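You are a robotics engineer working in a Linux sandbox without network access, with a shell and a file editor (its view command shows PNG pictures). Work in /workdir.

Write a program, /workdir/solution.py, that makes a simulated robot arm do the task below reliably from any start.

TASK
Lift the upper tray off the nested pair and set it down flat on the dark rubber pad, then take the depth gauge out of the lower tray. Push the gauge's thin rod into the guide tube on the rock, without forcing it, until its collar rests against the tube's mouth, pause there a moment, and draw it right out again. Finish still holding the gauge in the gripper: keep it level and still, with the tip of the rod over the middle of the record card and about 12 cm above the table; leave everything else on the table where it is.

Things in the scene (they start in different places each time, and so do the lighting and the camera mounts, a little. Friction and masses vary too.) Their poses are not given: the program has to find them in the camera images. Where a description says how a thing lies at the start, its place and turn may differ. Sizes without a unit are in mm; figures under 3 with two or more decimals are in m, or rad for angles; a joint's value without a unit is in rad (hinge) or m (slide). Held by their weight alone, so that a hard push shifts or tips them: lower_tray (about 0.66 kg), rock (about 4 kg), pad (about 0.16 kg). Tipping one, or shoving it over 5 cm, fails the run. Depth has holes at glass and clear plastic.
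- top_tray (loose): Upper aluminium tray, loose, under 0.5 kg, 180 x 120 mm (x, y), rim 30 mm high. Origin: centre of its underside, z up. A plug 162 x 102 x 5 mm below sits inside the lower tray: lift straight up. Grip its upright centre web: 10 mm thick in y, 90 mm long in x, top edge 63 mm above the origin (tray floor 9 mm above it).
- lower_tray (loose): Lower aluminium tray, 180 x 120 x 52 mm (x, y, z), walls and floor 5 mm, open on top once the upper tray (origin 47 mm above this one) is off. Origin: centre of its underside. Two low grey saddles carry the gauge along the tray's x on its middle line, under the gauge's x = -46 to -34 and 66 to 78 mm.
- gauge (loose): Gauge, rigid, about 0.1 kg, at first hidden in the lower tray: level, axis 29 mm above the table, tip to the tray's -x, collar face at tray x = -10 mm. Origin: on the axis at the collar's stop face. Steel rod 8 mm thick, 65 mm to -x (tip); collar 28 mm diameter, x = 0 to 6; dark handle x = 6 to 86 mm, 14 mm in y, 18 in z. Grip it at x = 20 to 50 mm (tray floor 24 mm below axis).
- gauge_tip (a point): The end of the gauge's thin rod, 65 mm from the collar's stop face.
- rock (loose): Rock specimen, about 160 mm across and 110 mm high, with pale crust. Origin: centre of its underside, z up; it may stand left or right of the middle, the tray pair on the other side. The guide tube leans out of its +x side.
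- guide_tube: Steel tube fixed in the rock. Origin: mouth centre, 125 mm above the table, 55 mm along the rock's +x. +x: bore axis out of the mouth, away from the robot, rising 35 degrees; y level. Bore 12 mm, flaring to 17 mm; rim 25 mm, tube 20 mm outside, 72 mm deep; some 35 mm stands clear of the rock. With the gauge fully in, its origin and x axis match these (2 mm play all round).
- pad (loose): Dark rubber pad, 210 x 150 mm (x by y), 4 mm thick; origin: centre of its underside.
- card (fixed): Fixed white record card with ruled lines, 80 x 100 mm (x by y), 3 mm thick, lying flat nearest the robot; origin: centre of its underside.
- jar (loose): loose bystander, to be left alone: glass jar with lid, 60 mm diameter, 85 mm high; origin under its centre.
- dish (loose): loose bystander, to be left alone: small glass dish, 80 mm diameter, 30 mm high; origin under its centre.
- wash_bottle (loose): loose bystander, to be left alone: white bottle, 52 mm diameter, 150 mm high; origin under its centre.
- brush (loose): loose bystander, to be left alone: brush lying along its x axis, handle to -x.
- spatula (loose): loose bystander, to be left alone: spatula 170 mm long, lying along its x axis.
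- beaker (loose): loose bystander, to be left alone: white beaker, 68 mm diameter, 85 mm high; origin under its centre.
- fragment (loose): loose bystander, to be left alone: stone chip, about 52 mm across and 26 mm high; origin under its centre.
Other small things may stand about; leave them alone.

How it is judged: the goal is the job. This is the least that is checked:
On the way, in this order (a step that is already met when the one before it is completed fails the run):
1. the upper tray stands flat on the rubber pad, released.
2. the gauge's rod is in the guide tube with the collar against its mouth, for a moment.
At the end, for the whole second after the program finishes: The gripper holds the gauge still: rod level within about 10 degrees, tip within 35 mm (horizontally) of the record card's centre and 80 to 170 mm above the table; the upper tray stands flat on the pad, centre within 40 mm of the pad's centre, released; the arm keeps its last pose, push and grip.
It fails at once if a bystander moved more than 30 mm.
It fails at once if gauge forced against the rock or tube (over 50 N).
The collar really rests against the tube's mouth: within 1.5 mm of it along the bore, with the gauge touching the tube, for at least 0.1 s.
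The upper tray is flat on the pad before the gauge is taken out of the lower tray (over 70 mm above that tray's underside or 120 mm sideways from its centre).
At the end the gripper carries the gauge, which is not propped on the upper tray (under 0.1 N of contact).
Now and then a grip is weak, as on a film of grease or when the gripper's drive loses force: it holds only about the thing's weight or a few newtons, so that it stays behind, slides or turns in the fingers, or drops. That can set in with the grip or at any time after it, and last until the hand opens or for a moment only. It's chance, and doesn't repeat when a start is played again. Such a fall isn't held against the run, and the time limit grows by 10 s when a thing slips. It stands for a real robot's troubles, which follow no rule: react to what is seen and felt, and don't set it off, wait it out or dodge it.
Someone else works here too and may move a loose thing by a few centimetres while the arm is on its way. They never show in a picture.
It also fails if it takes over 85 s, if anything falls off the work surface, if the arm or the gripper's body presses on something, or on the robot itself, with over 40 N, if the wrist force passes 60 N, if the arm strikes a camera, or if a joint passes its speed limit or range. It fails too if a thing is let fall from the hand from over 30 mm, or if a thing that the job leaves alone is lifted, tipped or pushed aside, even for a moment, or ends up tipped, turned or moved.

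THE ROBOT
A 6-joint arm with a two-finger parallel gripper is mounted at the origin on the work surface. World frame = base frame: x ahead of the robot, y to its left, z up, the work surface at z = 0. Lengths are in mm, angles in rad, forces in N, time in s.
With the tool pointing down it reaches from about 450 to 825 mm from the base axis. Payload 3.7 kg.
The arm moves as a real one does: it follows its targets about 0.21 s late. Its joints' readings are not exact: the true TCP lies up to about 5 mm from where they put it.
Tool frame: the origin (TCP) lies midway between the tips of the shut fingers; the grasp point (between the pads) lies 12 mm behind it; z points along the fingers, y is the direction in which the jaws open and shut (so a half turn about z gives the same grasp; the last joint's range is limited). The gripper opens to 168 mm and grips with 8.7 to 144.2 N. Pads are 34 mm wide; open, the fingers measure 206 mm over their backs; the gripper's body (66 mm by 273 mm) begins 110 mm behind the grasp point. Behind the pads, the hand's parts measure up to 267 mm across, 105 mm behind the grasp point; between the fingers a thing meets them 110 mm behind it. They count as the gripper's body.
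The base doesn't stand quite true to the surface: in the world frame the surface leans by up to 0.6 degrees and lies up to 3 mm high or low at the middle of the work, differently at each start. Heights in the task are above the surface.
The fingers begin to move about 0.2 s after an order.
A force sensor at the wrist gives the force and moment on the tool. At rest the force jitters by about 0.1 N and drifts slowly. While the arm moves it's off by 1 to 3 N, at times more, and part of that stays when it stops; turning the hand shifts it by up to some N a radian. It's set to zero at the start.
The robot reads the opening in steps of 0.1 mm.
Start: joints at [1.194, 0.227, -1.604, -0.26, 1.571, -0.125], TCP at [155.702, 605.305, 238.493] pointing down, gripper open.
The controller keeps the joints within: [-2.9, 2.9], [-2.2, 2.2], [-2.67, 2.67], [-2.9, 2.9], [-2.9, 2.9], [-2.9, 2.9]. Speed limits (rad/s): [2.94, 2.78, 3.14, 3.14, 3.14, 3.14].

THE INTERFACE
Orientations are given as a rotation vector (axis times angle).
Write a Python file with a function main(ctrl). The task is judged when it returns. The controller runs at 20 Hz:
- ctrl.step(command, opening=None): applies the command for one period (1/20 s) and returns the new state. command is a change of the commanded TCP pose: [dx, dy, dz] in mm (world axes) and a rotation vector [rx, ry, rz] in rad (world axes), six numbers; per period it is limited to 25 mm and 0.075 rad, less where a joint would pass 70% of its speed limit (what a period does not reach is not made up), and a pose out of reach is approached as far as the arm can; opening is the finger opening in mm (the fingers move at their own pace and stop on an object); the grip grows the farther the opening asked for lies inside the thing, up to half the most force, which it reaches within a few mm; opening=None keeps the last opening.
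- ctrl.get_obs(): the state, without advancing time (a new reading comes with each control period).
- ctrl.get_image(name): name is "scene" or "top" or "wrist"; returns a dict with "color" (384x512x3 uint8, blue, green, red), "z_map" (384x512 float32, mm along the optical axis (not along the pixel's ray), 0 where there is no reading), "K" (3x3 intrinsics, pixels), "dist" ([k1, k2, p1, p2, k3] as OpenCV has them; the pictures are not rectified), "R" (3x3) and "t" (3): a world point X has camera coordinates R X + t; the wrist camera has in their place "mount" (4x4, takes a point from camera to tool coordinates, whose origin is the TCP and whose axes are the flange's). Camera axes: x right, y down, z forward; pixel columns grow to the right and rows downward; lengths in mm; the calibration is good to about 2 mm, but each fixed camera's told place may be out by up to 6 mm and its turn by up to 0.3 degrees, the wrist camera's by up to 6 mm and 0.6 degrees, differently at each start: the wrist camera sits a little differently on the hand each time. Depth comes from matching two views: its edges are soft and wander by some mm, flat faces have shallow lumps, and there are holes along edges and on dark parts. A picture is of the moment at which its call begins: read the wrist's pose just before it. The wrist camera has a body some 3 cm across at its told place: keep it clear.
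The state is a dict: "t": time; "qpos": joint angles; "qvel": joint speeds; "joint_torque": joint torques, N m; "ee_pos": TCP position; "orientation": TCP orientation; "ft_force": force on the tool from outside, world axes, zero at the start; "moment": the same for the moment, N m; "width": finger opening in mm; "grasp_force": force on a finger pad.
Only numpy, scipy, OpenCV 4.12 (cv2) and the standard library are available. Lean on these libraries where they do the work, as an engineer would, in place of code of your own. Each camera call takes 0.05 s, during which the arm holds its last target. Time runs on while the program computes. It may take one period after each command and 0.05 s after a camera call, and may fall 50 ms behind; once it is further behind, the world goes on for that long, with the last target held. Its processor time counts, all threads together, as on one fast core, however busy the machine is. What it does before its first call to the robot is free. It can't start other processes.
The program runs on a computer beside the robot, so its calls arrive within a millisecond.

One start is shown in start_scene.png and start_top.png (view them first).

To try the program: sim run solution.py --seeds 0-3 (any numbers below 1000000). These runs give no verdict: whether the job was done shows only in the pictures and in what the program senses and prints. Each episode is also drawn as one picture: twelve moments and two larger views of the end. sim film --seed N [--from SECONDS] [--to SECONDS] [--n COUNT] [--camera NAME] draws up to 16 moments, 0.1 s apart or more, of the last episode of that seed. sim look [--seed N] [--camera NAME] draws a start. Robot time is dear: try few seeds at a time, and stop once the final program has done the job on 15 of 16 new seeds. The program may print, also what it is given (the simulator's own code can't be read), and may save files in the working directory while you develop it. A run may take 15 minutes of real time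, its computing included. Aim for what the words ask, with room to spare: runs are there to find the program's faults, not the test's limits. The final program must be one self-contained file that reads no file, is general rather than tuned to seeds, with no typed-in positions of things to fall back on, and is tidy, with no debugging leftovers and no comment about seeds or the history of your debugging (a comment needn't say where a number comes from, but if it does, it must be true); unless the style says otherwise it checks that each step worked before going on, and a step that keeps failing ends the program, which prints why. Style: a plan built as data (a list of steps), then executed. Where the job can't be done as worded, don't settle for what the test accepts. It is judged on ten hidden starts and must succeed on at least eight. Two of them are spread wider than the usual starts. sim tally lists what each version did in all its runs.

View /workdir/start_scene.png

View /workdir/start_top.png

```bash
cd /workdir; ls -la; sim --help; sim run --help; sim look --help; sim film --help; nproc; python3 -c "import cv2,scipy,numpy;print(cv2.__version__,scipy.__version__,numpy.__version__)"; python3 -c "import matplotlib"
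```

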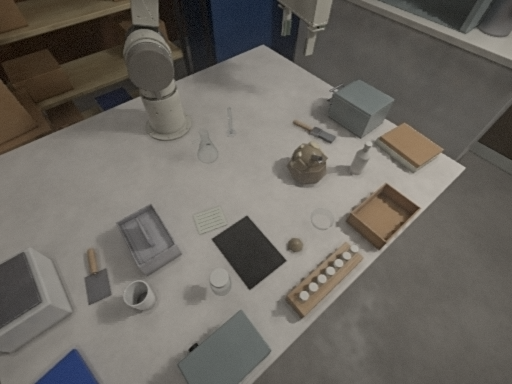

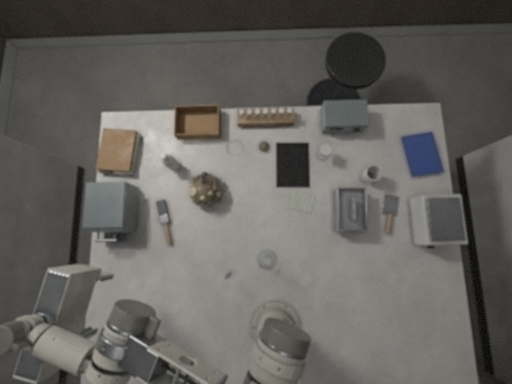

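```text
total 488
drwxr-xr-x  3 agent agent   4096 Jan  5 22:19 .
drwxr-xr-x 23 root  root    4096 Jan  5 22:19 ..
drwxr-xr-x  2 agent agent   4096 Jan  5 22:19 pics
-rw-r--r--  1 agent agent 253929 Jan  1  1970 start_scene.png
-rw-r--r--  1 agent agent 233326 Jan  1  1970 start_top.png
usage: sim [-h] {run,look,film,tally} ...

positional arguments:
  {run,look,film,tally}

options:
  -h, --help            show this help message and exit
usage: sim run [-h] [--seeds SEEDS] [--film] program

positional arguments:
  program

options:
  -h, --help     show this help message and exit
  --seeds SEEDS
  --film
usage: sim look [-h] [--seed SEED] [--camera CAMERA]

options:
  -h, --help       show this help message and exit
  --seed SEED
  --camera CAMERA
usage: sim film [-h] [--seed SEED] [--from START] [--to STOP] [--n N]
                [--camera CAMERA]

options:
  -h, --help       show this help message and exit
  --seed SEED
  --from START
  --to STOP
  --n N
  --camera CAMERA
4
4.12.0 1.16.1 2.3.5
Traceback (most recent call last):
  File "<string>", line 1, in <module>
    import matplotlib
ModuleNotFoundError: No module named 'matplotlib'
```

```bash
cd /workdir; mkdir -p dev data; cat > dev/probe.py <<'E'
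import numpy as np, pickle, time
def main(ctrl):
    o=ctrl.get_obs()
    d={'obs':o}
    for n in ('scene','top','wrist'):
        d[n]=ctrl.get_image(n)
    d['top2']=ctrl.get_image('top')
    np.set_printoptions(precision=4,suppress=True)
    print(o)
    for n in ('scene','top','wrist'):
        print(n,{k:v for k,v in d[n].items() if k not in('color','z_map')})
    pickle.dump(d,open('/workdir/data/probe_%d.pkl'%(time.time()*1000),'wb'))
E
sim run dev/probe.py --seeds 0; ls data pics; for s in 1 2 3 4 5 6; do sim look --seed $s --camera top; done; sim look --seed 1 --camera wrist
```

```text
seed 0: ran (1.5 s)
  peaks (forces smoothed over 0.04 s; joint_speed as a share of its limit): {'wrist_N': 0.03, 'joint_speed': 0.0}
  printed:
    {'t': 0.0, 'qpos': array([ 1.1939,  0.2266, -1.605 , -0.2595,  1.5708, -0.1251]), 'qvel': array([ 0.0017, -0.0012, -0.0034, -0.0019, -0.0029, -0.    ]), 'joint_torque': array([ -0.0411, -50.1897,  33.514 ,  -8.756 ,  -0.0196,   0.0044]), 'ee_pos': array([155.5373, 604.889 , 237.9615]), 'orientation': array([ 2.4823,  1.9245, -0.0017]), 'ft_force': array([0., 0., 0.]), 'moment': array([-0.    , -0.0006,  0.0004]), 'grasp_force': 0.0, 'width': 168.046}
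    scene {'K': array([[273.2902,   0.    , 251.7623],
           [  0.    , 273.2902, 188.5386],
           [  0.    ,   0.    ,   1.    ]]), 'dist': array([-0.0009,  0.    ,  0.    ,  0.    ,  0.    ]), 'R': array([[ 0.6706,  0.7418,  0.0056],
           [ 0.6132, -0.55  , -0.567 ],
           [-0.4175,  0.3837, -0.8237]]), 't': array([-394.5332, -261.1724, 1240.5776])}
    top {'K': array([[284.0596,   0.    , 259.3763],
           [  0.    , 284.0596, 190.2276],
           [  0.    ,   0.    ,   1.    ]]), 'dist': array([-0.007,  0.   ,  0.   ,  0.   ,  0.   ]), 'R': array([[-0.0073, -1.    , -0.0038],
           [-0.9842,  0.0079, -0.1766],
           [ 0.1767,  0.0024, -0.9843]]), 't': array([  26.6371,  568.6557, 1142.1923])}
    wrist {'K': array([[428.353 ,   0.    , 258.1642],
           [  0.    , 428.353 , 198.2203],
           [  0.    ,   0.    ,   1.    ]]), 'dist': array([-0.1317,  0.    ,  0.    ,  0.    ,  0.    ]), 'mount': array([[  -0.0007,   -0.9578,   -0.2873,   98.3449],
           [   1.    ,   -0.0005,   -0.0007,    0.4225],
           [   0.0006,   -0.2873,    0.9578, -221.2147],
           [   0.    ,    0.    ,    0.    ,    1.    ]])}
1 run
data:
probe_1799187607770.pkl

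pics:
picture: /workdir/pics/look_1.png
picture: /workdir/pics/look_2.png
picture: /workdir/pics/look_3.png
picture: /workdir/pics/look_4.png
picture: /workdir/pics/look_5.png
picture: /workdir/pics/look_6.png
picture: /workdir/pics/look_7.png
```

```bash
cd /workdir; python3 -c "
import cv2,numpy as np,pickle,glob
I=[cv2.imread('pics/look_%d.png'%i) for i in range(1,7)]
print(I[0].shape)
I=[cv2.resize(i[80:290,80:460],None,fx=2,fy=2,interpolation=cv2.INTER_CUBIC) for i in I]
cv2.imwrite('pics/a.png',np.vstack([np.hstack(I[i:i+2]) for i in (0,2,4)]))
"
```

View /workdir/pics/a.png

View /workdir/pics/look_7.png

```text
(384, 512, 3)
```

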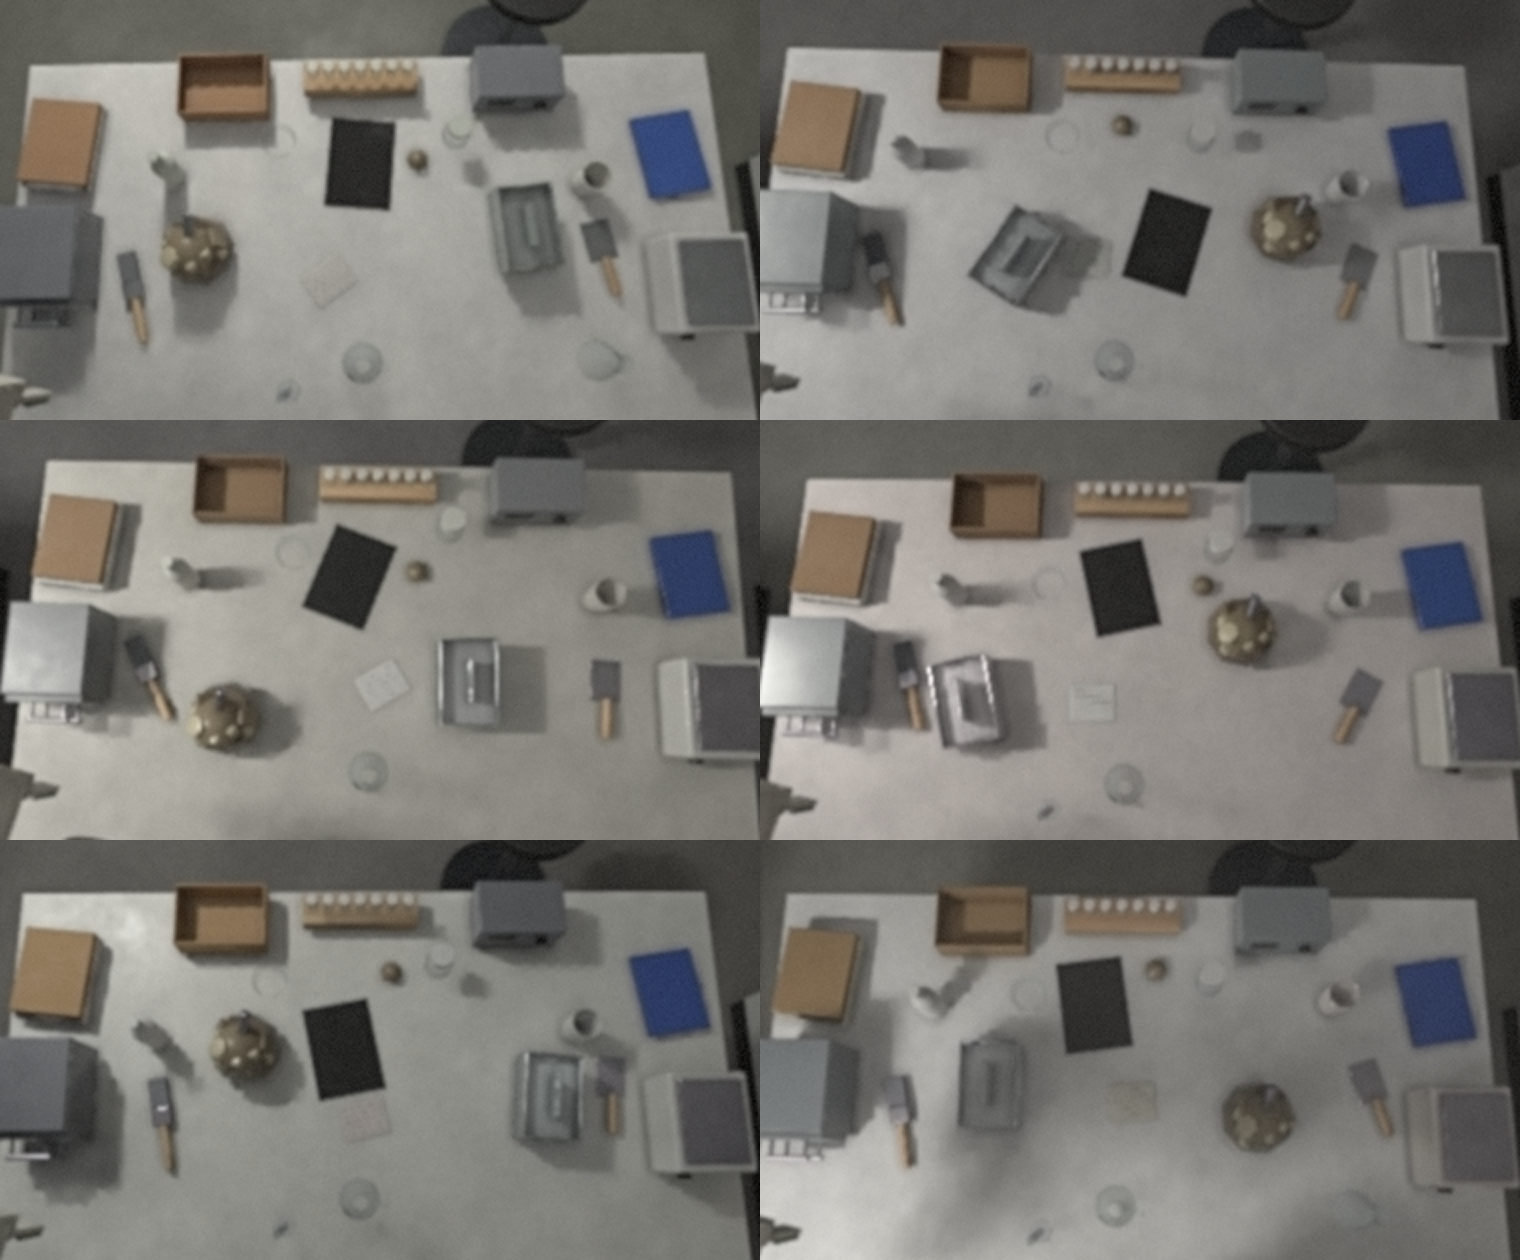

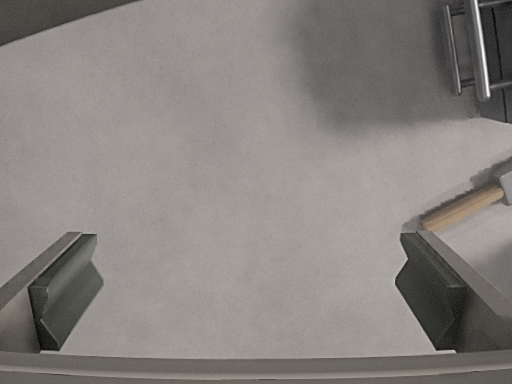

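```bash
cd /workdir; cat > dev/u.py <<'E'
import cv2,numpy as np,pickle,glob
from scipy.spatial.transform import Rotation as Rot
np.set_printoptions(precision=3,suppress=True,linewidth=160)
def cloud(im,obs=None):
    h,w=im['z_map'].shape
    uv=np.stack(np.meshgrid(np.arange(w),np.arange(h)),-1).astype(np.float32).reshape(-1,1,2)
    n=cv2.undistortPoints(uv,im['K'],im['dist']).reshape(h,w,2)
    P=np.dstack([n,np.ones((h,w))])*im['z_map'][...,None]
    if 'R' in im: W=(P-im['t'])@im['R']
    else:
        W=P@im['mount'][:3,:3].T+im['mount'][:3,3]
        if obs is not None: W=W@Rot.from_rotvec(obs['orientation']).as_matrix().T+obs['ee_pos']
    W[im['z_map']<=0]=np.nan
    return W
def cm(z,a,b):
    c=cv2.applyColorMap((np.clip((np.nan_to_num(z)-a)/(b-a),0,1)*255).astype(np.uint8),cv2.COLORMAP_TURBO); c[np.isnan(z)]=0; return c
def up(i,f,m=cv2.INTER_CUBIC): return cv2.resize(i,None,fx=f,fy=f,interpolation=m)
E
cd dev; python3 -c "
from u import *
d=pickle.load(open(glob.glob('../data/probe*')[0],'rb'))
r=[]
for n in ('top','scene','wrist'):
    W=cloud(d[n],d['obs'])
    r.append(np.hstack([d[n]['color'],cm(W[...,2],-10,150),cm(W[...,2],-10,10)]))
cv2.imwrite('../pics/a.png',np.vstack(r))
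"
```

View /workdir/pics/a.png

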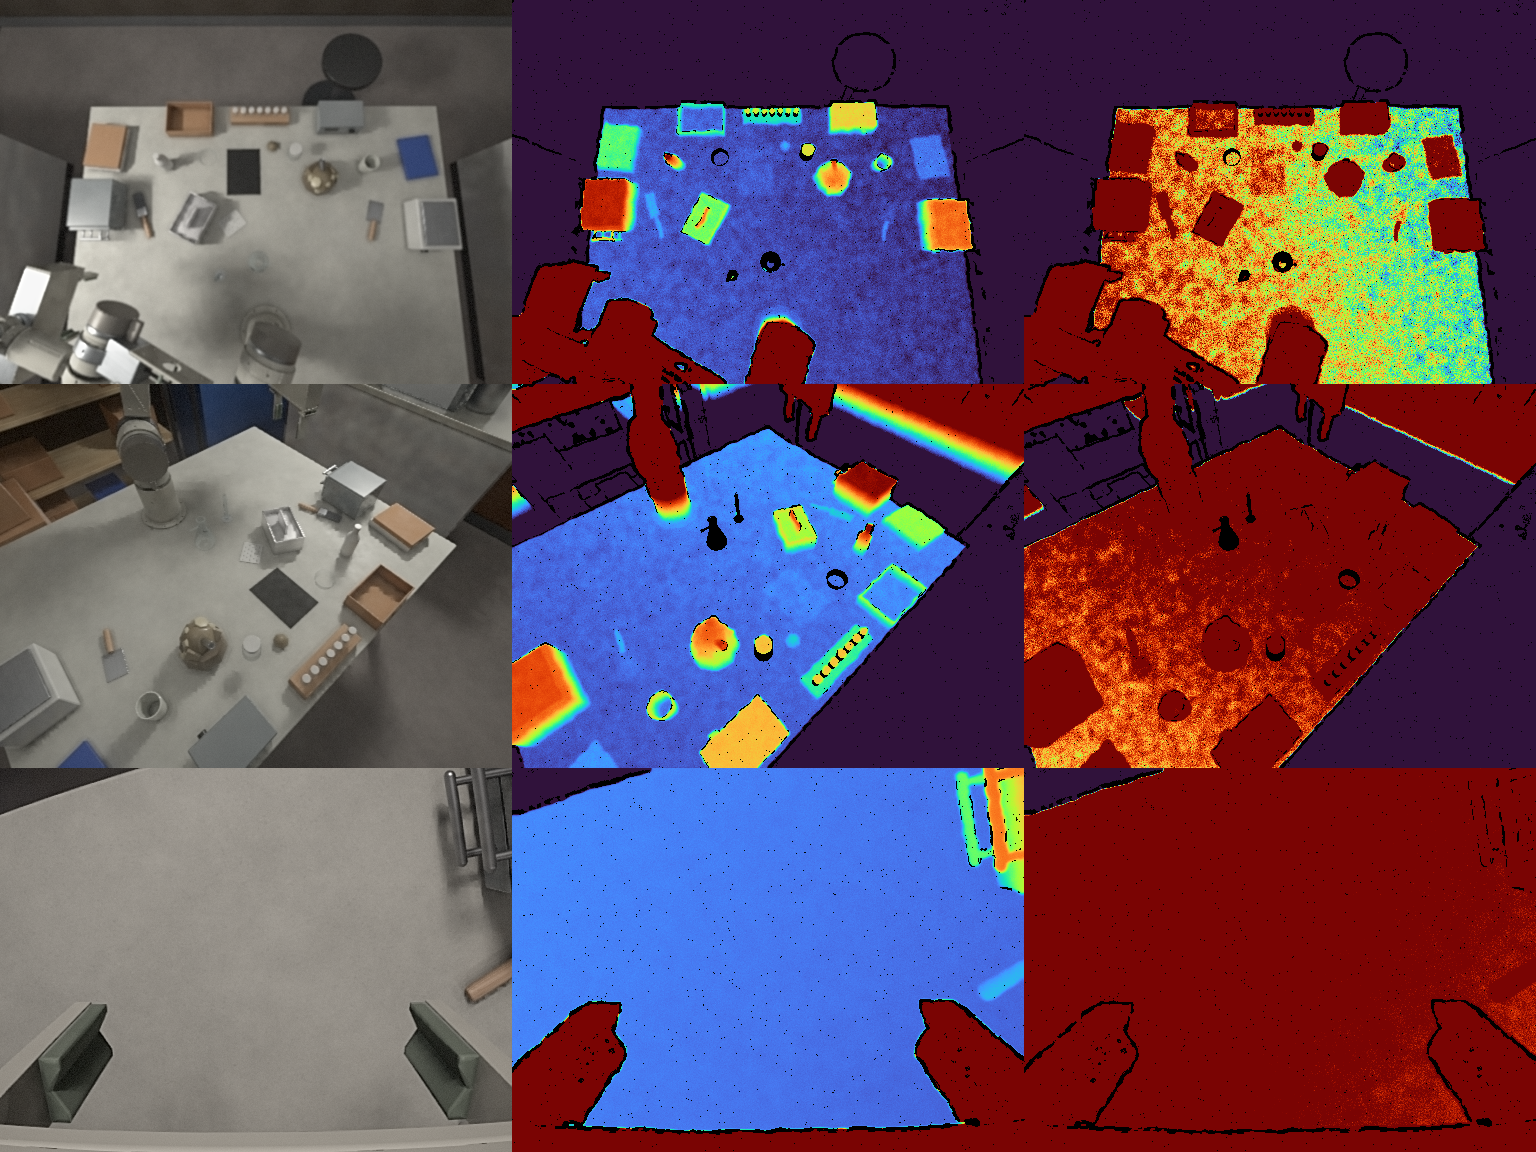

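```bash
cd /workdir/dev; cat > t.py <<'E'
from u import *
d=pickle.load(open(glob.glob('../data/probe*')[0],'rb'))
W=cloud(d['top']); P=W[np.isfinite(W[...,2])]
Q=P[(abs(P[:,2])<25)&(P[:,0]>250)&(P[:,0]<900)&(abs(P[:,1])<550)]
for tol in (8,5,4):
    A=np.c_[Q[:,:2],np.ones(len(Q))]; c=np.linalg.lstsq(A,Q[:,2],rcond=None)[0]; Q=Q[abs(A@c-Q[:,2])<tol]
print(c)
H=W[...,2]-W[...,:2]@c[:2]-c[2]
n,l,s,_=cv2.connectedComponentsWithStats((H>35).astype(np.uint8))
for i in range(1,n):
    if s[i,4]>30:
        p=W[l==i]; print(cv2.minAreaRect(p[:,:2].astype(np.float32)),np.percentile(H[l==i],[10,50,90,100]))
        if abs(p[:,1].mean()+230)<80 and p[:,0].mean()<750 and s[i,4]>500:
            c0=cv2.minAreaRect(p[:,:2].astype(np.float32))[0]; r=np.hypot(*(p[:,:2]-c0).T)
            print([(k,int(np.median(H[l==i][(r>=k)&(r<k+10)]))) for k in range(0,80,10)])
T=cloud(d['wrist'])
cv2.imwrite('../pics/a.png',np.hstack([up(d['wrist']['color'][220:384,:140],5),up(d['wrist']['color'][220:384,-140:],5)]))
for v in range(236,360,8): print(v,[tuple(np.round(T[v,u]).tolist()) for u in (50,60,70,80,90,100)])
E
python3 t.py
```

View /workdir/pics/a.png

```text
[0.    0.008 2.189]
((894.3108520507812, 331.808349609375), (207.55764770507812, 147.68116760253906), 89.02581024169922) [37.043 43.821 51.328 56.639]
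((891.0430908203125, -338.3197326660156), (141.4691925048828, 214.7633514404297), 2.986097574234009) [56.638 87.894 92.134 96.692]
((911.0047607421875, 18.96446990966797), (71.07220458984375, 254.38113403320312), 0.7806374430656433) [36.646 42.49  79.105 91.146]
((769.721923828125, 693.8886108398438), (159.7414093017578, 203.44337463378906), 83.94676971435547) [42.823 48.49  52.31  58.667]
((739.2919311523438, -132.59739685058594), (56.2097053527832, 53.45233917236328), 6.883118629455566) [74.839 82.941 86.157 88.955]
((703.7574462890625, 443.4400634765625), (98.17884826660156, 48.13975524902344), 45.75604248046875) [ 47.472  92.524 134.983 151.602]
((685.9829711914062, -452.4072570800781), (62.06373596191406, 84.22570037841797), 37.636268615722656) [40.381 59.102 73.029 79.968]
((620.626708984375, -236.5496063232422), (142.10440063476562, 145.85963439941406), 63.8878288269043) [ 51.431  92.48  109.413 128.784]
[(0, 108), (10, 107), (20, 105), (30, 104), (40, 98), (50, 85), (60, 61), (70, 44)]
((495.30096435546875, 707.29345703125), (223.8516082763672, 263.61676025390625), 89.7769546508789) [ 70.191 127.769 131.753 137.591]
((456.5760498046875, 299.6748352050781), (136.87709045410156, 188.03321838378906), 62.43105697631836) [ 52.679  57.856  68.886 110.029]
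((423.57977294921875, -699.0472412109375), (219.14540100097656, 210.78370666503906), 1.275724172592163) [ 68.334 115.387 120.263 125.517]
((93.61019897460938, 550.6648559570312), (856.052978515625, 409.0584716796875), 87.68901824951172) [425.126 567.917 598.146 636.213]
((-9.087738037109375, 34.926177978515625), (225.42178344726562, 290.46563720703125), 20.606157302856445) [262.435 368.457 384.528 392.471]
236 [(-80.0, -240.0, 223.0), (-80.0, -227.0, 223.0), (-75.0, -209.0, 210.0), (2.0, -109.0, 18.0), (7.0, -98.0, 7.0), (nan, nan, nan)]
244 [(-90.0, -241.0, 222.0), (nan, nan, nan), (13.0, -98.0, -20.0), (13.0, -93.0, -19.0), (12.0, -89.0, -16.0), (11.0, -83.0, -16.0)]
252 [(-98.0, -240.0, 218.0), (13.0, -98.0, -31.0), (13.0, -94.0, -30.0), (12.0, -89.0, -28.0), (13.0, -84.0, -29.0), (8.0, -83.0, -17.0)]
260 [(13.0, -100.0, -39.0), (14.0, -94.0, -41.0), (12.0, -91.0, -37.0), (12.0, -85.0, -38.0), (10.0, -83.0, -32.0), (nan, nan, nan)]
268 [(14.0, -95.0, -50.0), (13.0, -91.0, -47.0), (13.0, -87.0, -47.0), (11.0, -83.0, -44.0), (2.0, -86.0, -26.0), (-9.0, -90.0, -3.0)]
276 [(12.0, -93.0, -55.0), (12.0, -88.0, -54.0), (12.0, -84.0, -53.0), (7.0, -84.0, -44.0), (-4.0, -89.0, -22.0), (-9.0, -87.0, -12.0)]
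284 [(12.0, -89.0, -62.0), (13.0, -84.0, -64.0), (9.0, -83.0, -56.0), (-1.0, -88.0, -36.0), (-7.0, -87.0, -26.0), (nan, nan, nan)]
292 [(12.0, -86.0, -69.0), (11.0, -83.0, -67.0), (4.0, -85.0, -54.0), (nan, nan, nan), (-9.0, -86.0, -31.0), (-13.0, -84.0, -24.0)]
300 [(8.0, -87.0, -69.0), (7.0, -84.0, -66.0), (-3.0, -88.0, -49.0), (-8.0, -87.0, -41.0), (-12.0, -85.0, -34.0), (-16.0, -83.0, -26.0)]
308 [(4.0, -88.0, -69.0), (0.0, -87.0, -62.0), (-7.0, -88.0, -50.0), (-10.0, -86.0, -45.0), (-14.0, -84.0, -37.0), (nan, nan, nan)]
316 [(1.0, -88.0, -70.0), (-5.0, -88.0, -60.0), (-8.0, -86.0, -55.0), (-12.0, -85.0, -49.0), (-19.0, -85.0, -38.0), (-185.0, -193.0, 223.0)]
324 [(-4.0, -89.0, -69.0), (-7.0, -88.0, -63.0), (-10.0, -85.0, -59.0), (-13.0, -83.0, -54.0), (nan, nan, nan), (-197.0, -195.0, 224.0)]
332 [(-8.0, -90.0, -69.0), (-9.0, -86.0, -67.0), (-12.0, -84.0, -62.0), (-17.0, -83.0, -54.0), (-209.0, -210.0, 224.0), (-209.0, -197.0, 224.0)]
340 [(-12.0, -91.0, -68.0), (-12.0, -86.0, -69.0), (-14.0, -83.0, -65.0), (nan, nan, nan), (-221.0, -211.0, 223.0), (-221.0, -199.0, 225.0)]
348 [(-16.0, -92.0, -69.0), (-16.0, -87.0, -68.0), (-18.0, -83.0, -66.0), (-233.0, -226.0, 222.0), (-233.0, -213.0, 224.0), (-234.0, -201.0, 226.0)]
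356 [(nan, nan, nan), (-235.0, -246.0, 206.0), (nan, nan, nan), (-246.0, -228.0, 223.0), (-245.0, -215.0, 223.0), (-245.0, -202.0, 224.0)]
```

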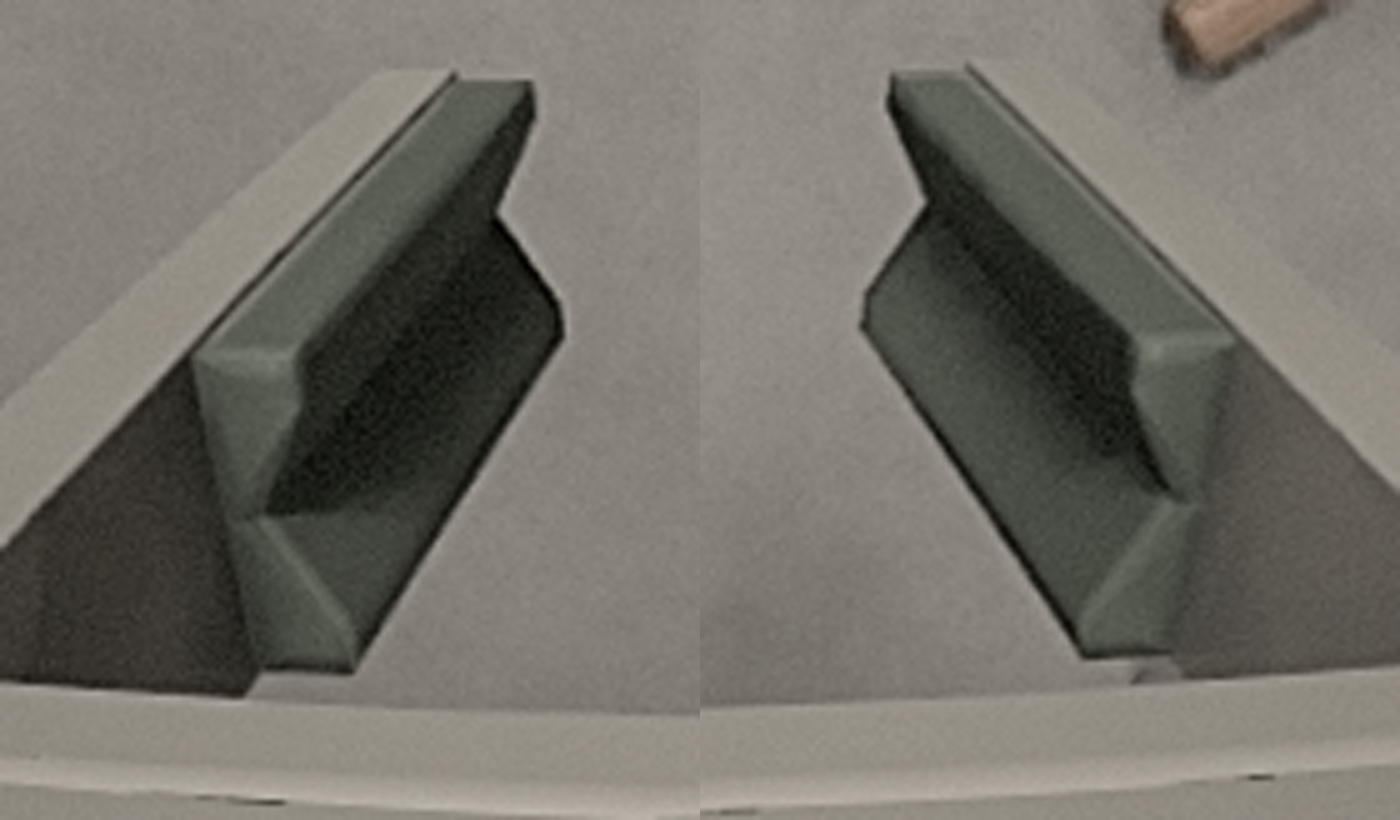

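```bash
cd /workdir; cat > dev/survey.py <<'E'
import numpy as np, pickle, time, cv2
from scipy.spatial.transform import Rotation as Rot
def cloud(im,obs=None):
    h,w=im['z_map'].shape
    uv=np.stack(np.meshgrid(np.arange(w),np.arange(h)),-1).astype(np.float32).reshape(-1,1,2)
    n=cv2.undistortPoints(uv,im['K'],im['dist']).reshape(h,w,2)
    P=np.dstack([n,np.ones((h,w))])*im['z_map'][...,None]
    if 'R' in im: W=(P-im['t'])@im['R']
    else:
        W=P@im['mount'][:3,:3].T+im['mount'][:3,3]
        W=W@Rot.from_rotvec(obs['orientation']).as_matrix().T+obs['ee_pos']
    W[im['z_map']<=0]=np.nan
    return W
def height(W):
    P=W[np.isfinite(W[...,2])][::5]
    Q=P[(abs(P[:,2])<25)&(P[:,0]>250)&(P[:,0]<900)&(abs(P[:,1])<550)]
    for tol in (8,5,3,3):
        A=np.c_[Q[:,:2],np.ones(len(Q))]; c=np.linalg.lstsq(A,Q[:,2],rcond=None)[0]; Q=Q[abs(A@c-Q[:,2])<tol]
    print('plane',c)
    return W[...,2]-W[...,:2]@c[:2]-c[2],c
def hand(yaw,tilt=0): return Rot.from_euler('ZYX',[yaw,-tilt,np.pi])
def main(ctrl):
    o=ctrl.get_obs(); S={'p':o['ee_pos'].copy(),'R':Rot.from_rotvec(o['orientation'])}
    log=[];pics=[]
    def step(p,R,op=None):
        o=ctrl.step(np.r_[p-S['p'],(R*S['R'].inv()).as_rotvec()],op); S['p'],S['R']=p,R; log.append((p,R.as_rotvec(),o)); return o
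    def wait(n,op=None):
        for i in range(n): step(S['p'],S['R'],op)
    def move(p,R,v=300,op=None):
        p=np.array(p,float);p0,R0=S['p'],S['R']
        cyl=lambda p:np.array([np.hypot(p[0],p[1]),np.arctan2(p[1],p[0]),p[2]])
        a,b=cyl(p0),cyl(p); rv=(R*R0.inv()).as_rotvec()
        n=int(max(np.linalg.norm(p-p0)*1.15/v,np.linalg.norm(rv)/1.0,.3)*1.57*20)+1
        for i in range(1,n+1):
            s=.5-.5*np.cos(np.pi*i/n); c=a+(b-a)*s
            step(np.array([c[0]*np.cos(c[1]),c[0]*np.sin(c[1]),c[2]]),Rot.from_rotvec(rv*s)*R0,op)
        wait(10)
    def snap(tag,cam='wrist'):
        o=ctrl.get_obs(); im=ctrl.get_image(cam); pics.append((tag,im,o)); return cloud(im,o),im
    W,im=snap('top','top'); snap('scene','scene'); snap('start')
    H,c=height(W)
    n,l,s,_=cv2.connectedComponentsWithStats((H>35).astype(np.uint8))
    for i in range(1,n):
        if s[i,4]>500:
            r=cv2.minAreaRect(W[l==i][:,:2].astype(np.float32))
            if 300<r[0][0]<780 and abs(r[0][1])<520:
                if np.median(H[l==i])>75: rock=np.array(r[0])
                else: tray=np.array(r[0]); ty=(np.radians(r[2]+(90 if r[1][0]<r[1][1] else 0))+np.pi/2)%np.pi-np.pi/2
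    m=(im['color'].mean(2)<60)&(abs(H)<12)&(abs(W[...,1])<250)&(W[...,0]>400)&(W[...,0]<820); pad=np.median(W[m],0)[:2]
    print(rock,tray,ty,pad)
    move([*tray,250],hand(ty),op=60); W,im=snap('tray')
    H,c=height(W); m=(H>95)&(H<125)&(np.linalg.norm(W[...,:2]-tray,axis=2)<80)
    r=cv2.minAreaRect(W[m][:,:2].astype(np.float32)); print(r); tray=np.array(r[0]); ty=(np.radians(r[2]+(90 if r[1][0]<r[1][1] else 0))+np.pi/2)%np.pi-np.pi/2
    move([*tray,150],hand(ty)); snap('tray_near')
    move([*tray,78],hand(ty),v=120); wait(20,0); snap('tray_grip')
    move([*tray,190],hand(ty),v=150); snap('tray_up')
    move([*pad,190],hand(0)); snap('tray_pad')
    move([*pad,55],hand(0),v=200); f0=ctrl.get_obs()['ft_force']
    for i in range(80):
        o=step(S['p']+[0,0,-.5],S['R'])
        if o['ft_force'][2]-f0[2]>5: break
    wait(6); wait(15,60)
    move([*pad,250],hand(0)); snap('pad')
    move([500,0,250],hand(0),op=168); snap('card')
    move([*tray,250],hand(ty)); snap('gauge')
    g=tray+25*np.array([np.cos(ty),np.sin(ty)])
    move([*(2*tray-g),110],hand(ty),op=100); snap('gauge_near')
    move([*g,90],hand(ty),op=45); wait(10);snap('gauge_near2')
    move([*g,18],hand(ty),v=100); wait(20,0); snap('gauge_grip')
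    move([*g,250],hand(ty),v=200); snap('gauge_up')
    a=np.arctan2(rock[1],rock[0]); u=np.array([np.cos(a),np.sin(a)])
    move([*(rock+u*20),250],hand(a)); snap('rock0')
    move([*(rock+u*0),190],hand(a)); snap('rock1')
    move([*(rock+u*70),190],hand(a,-.35)); snap('rock2')
    move([*(rock+u*10),200],hand(a,.61)); snap('rock3')
    move([*(rock+u*160),200],hand(a,.61)); snap('rock4'); snap('s4','scene');snap('t4','top')
    pickle.dump((log,pics),open('/workdir/data/sv_%d.pkl'%(abs(rock[1])*100),'wb'))
E
sim run dev/survey.py --seeds 0-1; ls data
```

```text
seed 0: stopped at 28.95 s: the force at the wrist passed 60 N (28.95 s)
  peaks (forces smoothed over 0.04 s; joint_speed as a share of its limit): {'wrist_N': 61.95, 'joint_speed': 0.45}
  printed:
    plane [8.50106591e-05 6.98965259e-03 2.41384594e+00]
    [ 626.15435791 -240.58268738] [455.5022583 298.4822998] -0.4732859368103579 [659.61509557  94.01948437]
    plane [0.00507704 0.0178844  3.81826195]
    ((435.29571533203125, 319.57464599609375), (101.03337860107422, 103.1769027709961), 4.265608787536621)
seed 1: ran (48.25 s)
  peaks (forces smoothed over 0.04 s; joint_speed as a share of its limit): {'wrist_N': 20.6, 'joint_speed': 0.66}
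  printed:
    plane [-0.00817977  0.00512631  1.89482041]
    [514.51898193 388.87582397] [ 549.14123535 -324.86660767] 0.07133931118719983 [706.19640335  32.86254197]
    plane [-6.35912477e-03  1.13777132e-03  1.14816974e+01]
    ((521.6232299804688, -330.787109375), (98.62271118164062, 104.01117706298828), 53.90357971191406)
seed 0 drawn, picture: /workdir/pics/film_3_0.png
seed 1 drawn, picture: /workdir/pics/film_3_1.png
2 run
probe_1799187607770.pkl
sv_38887.pkl
```

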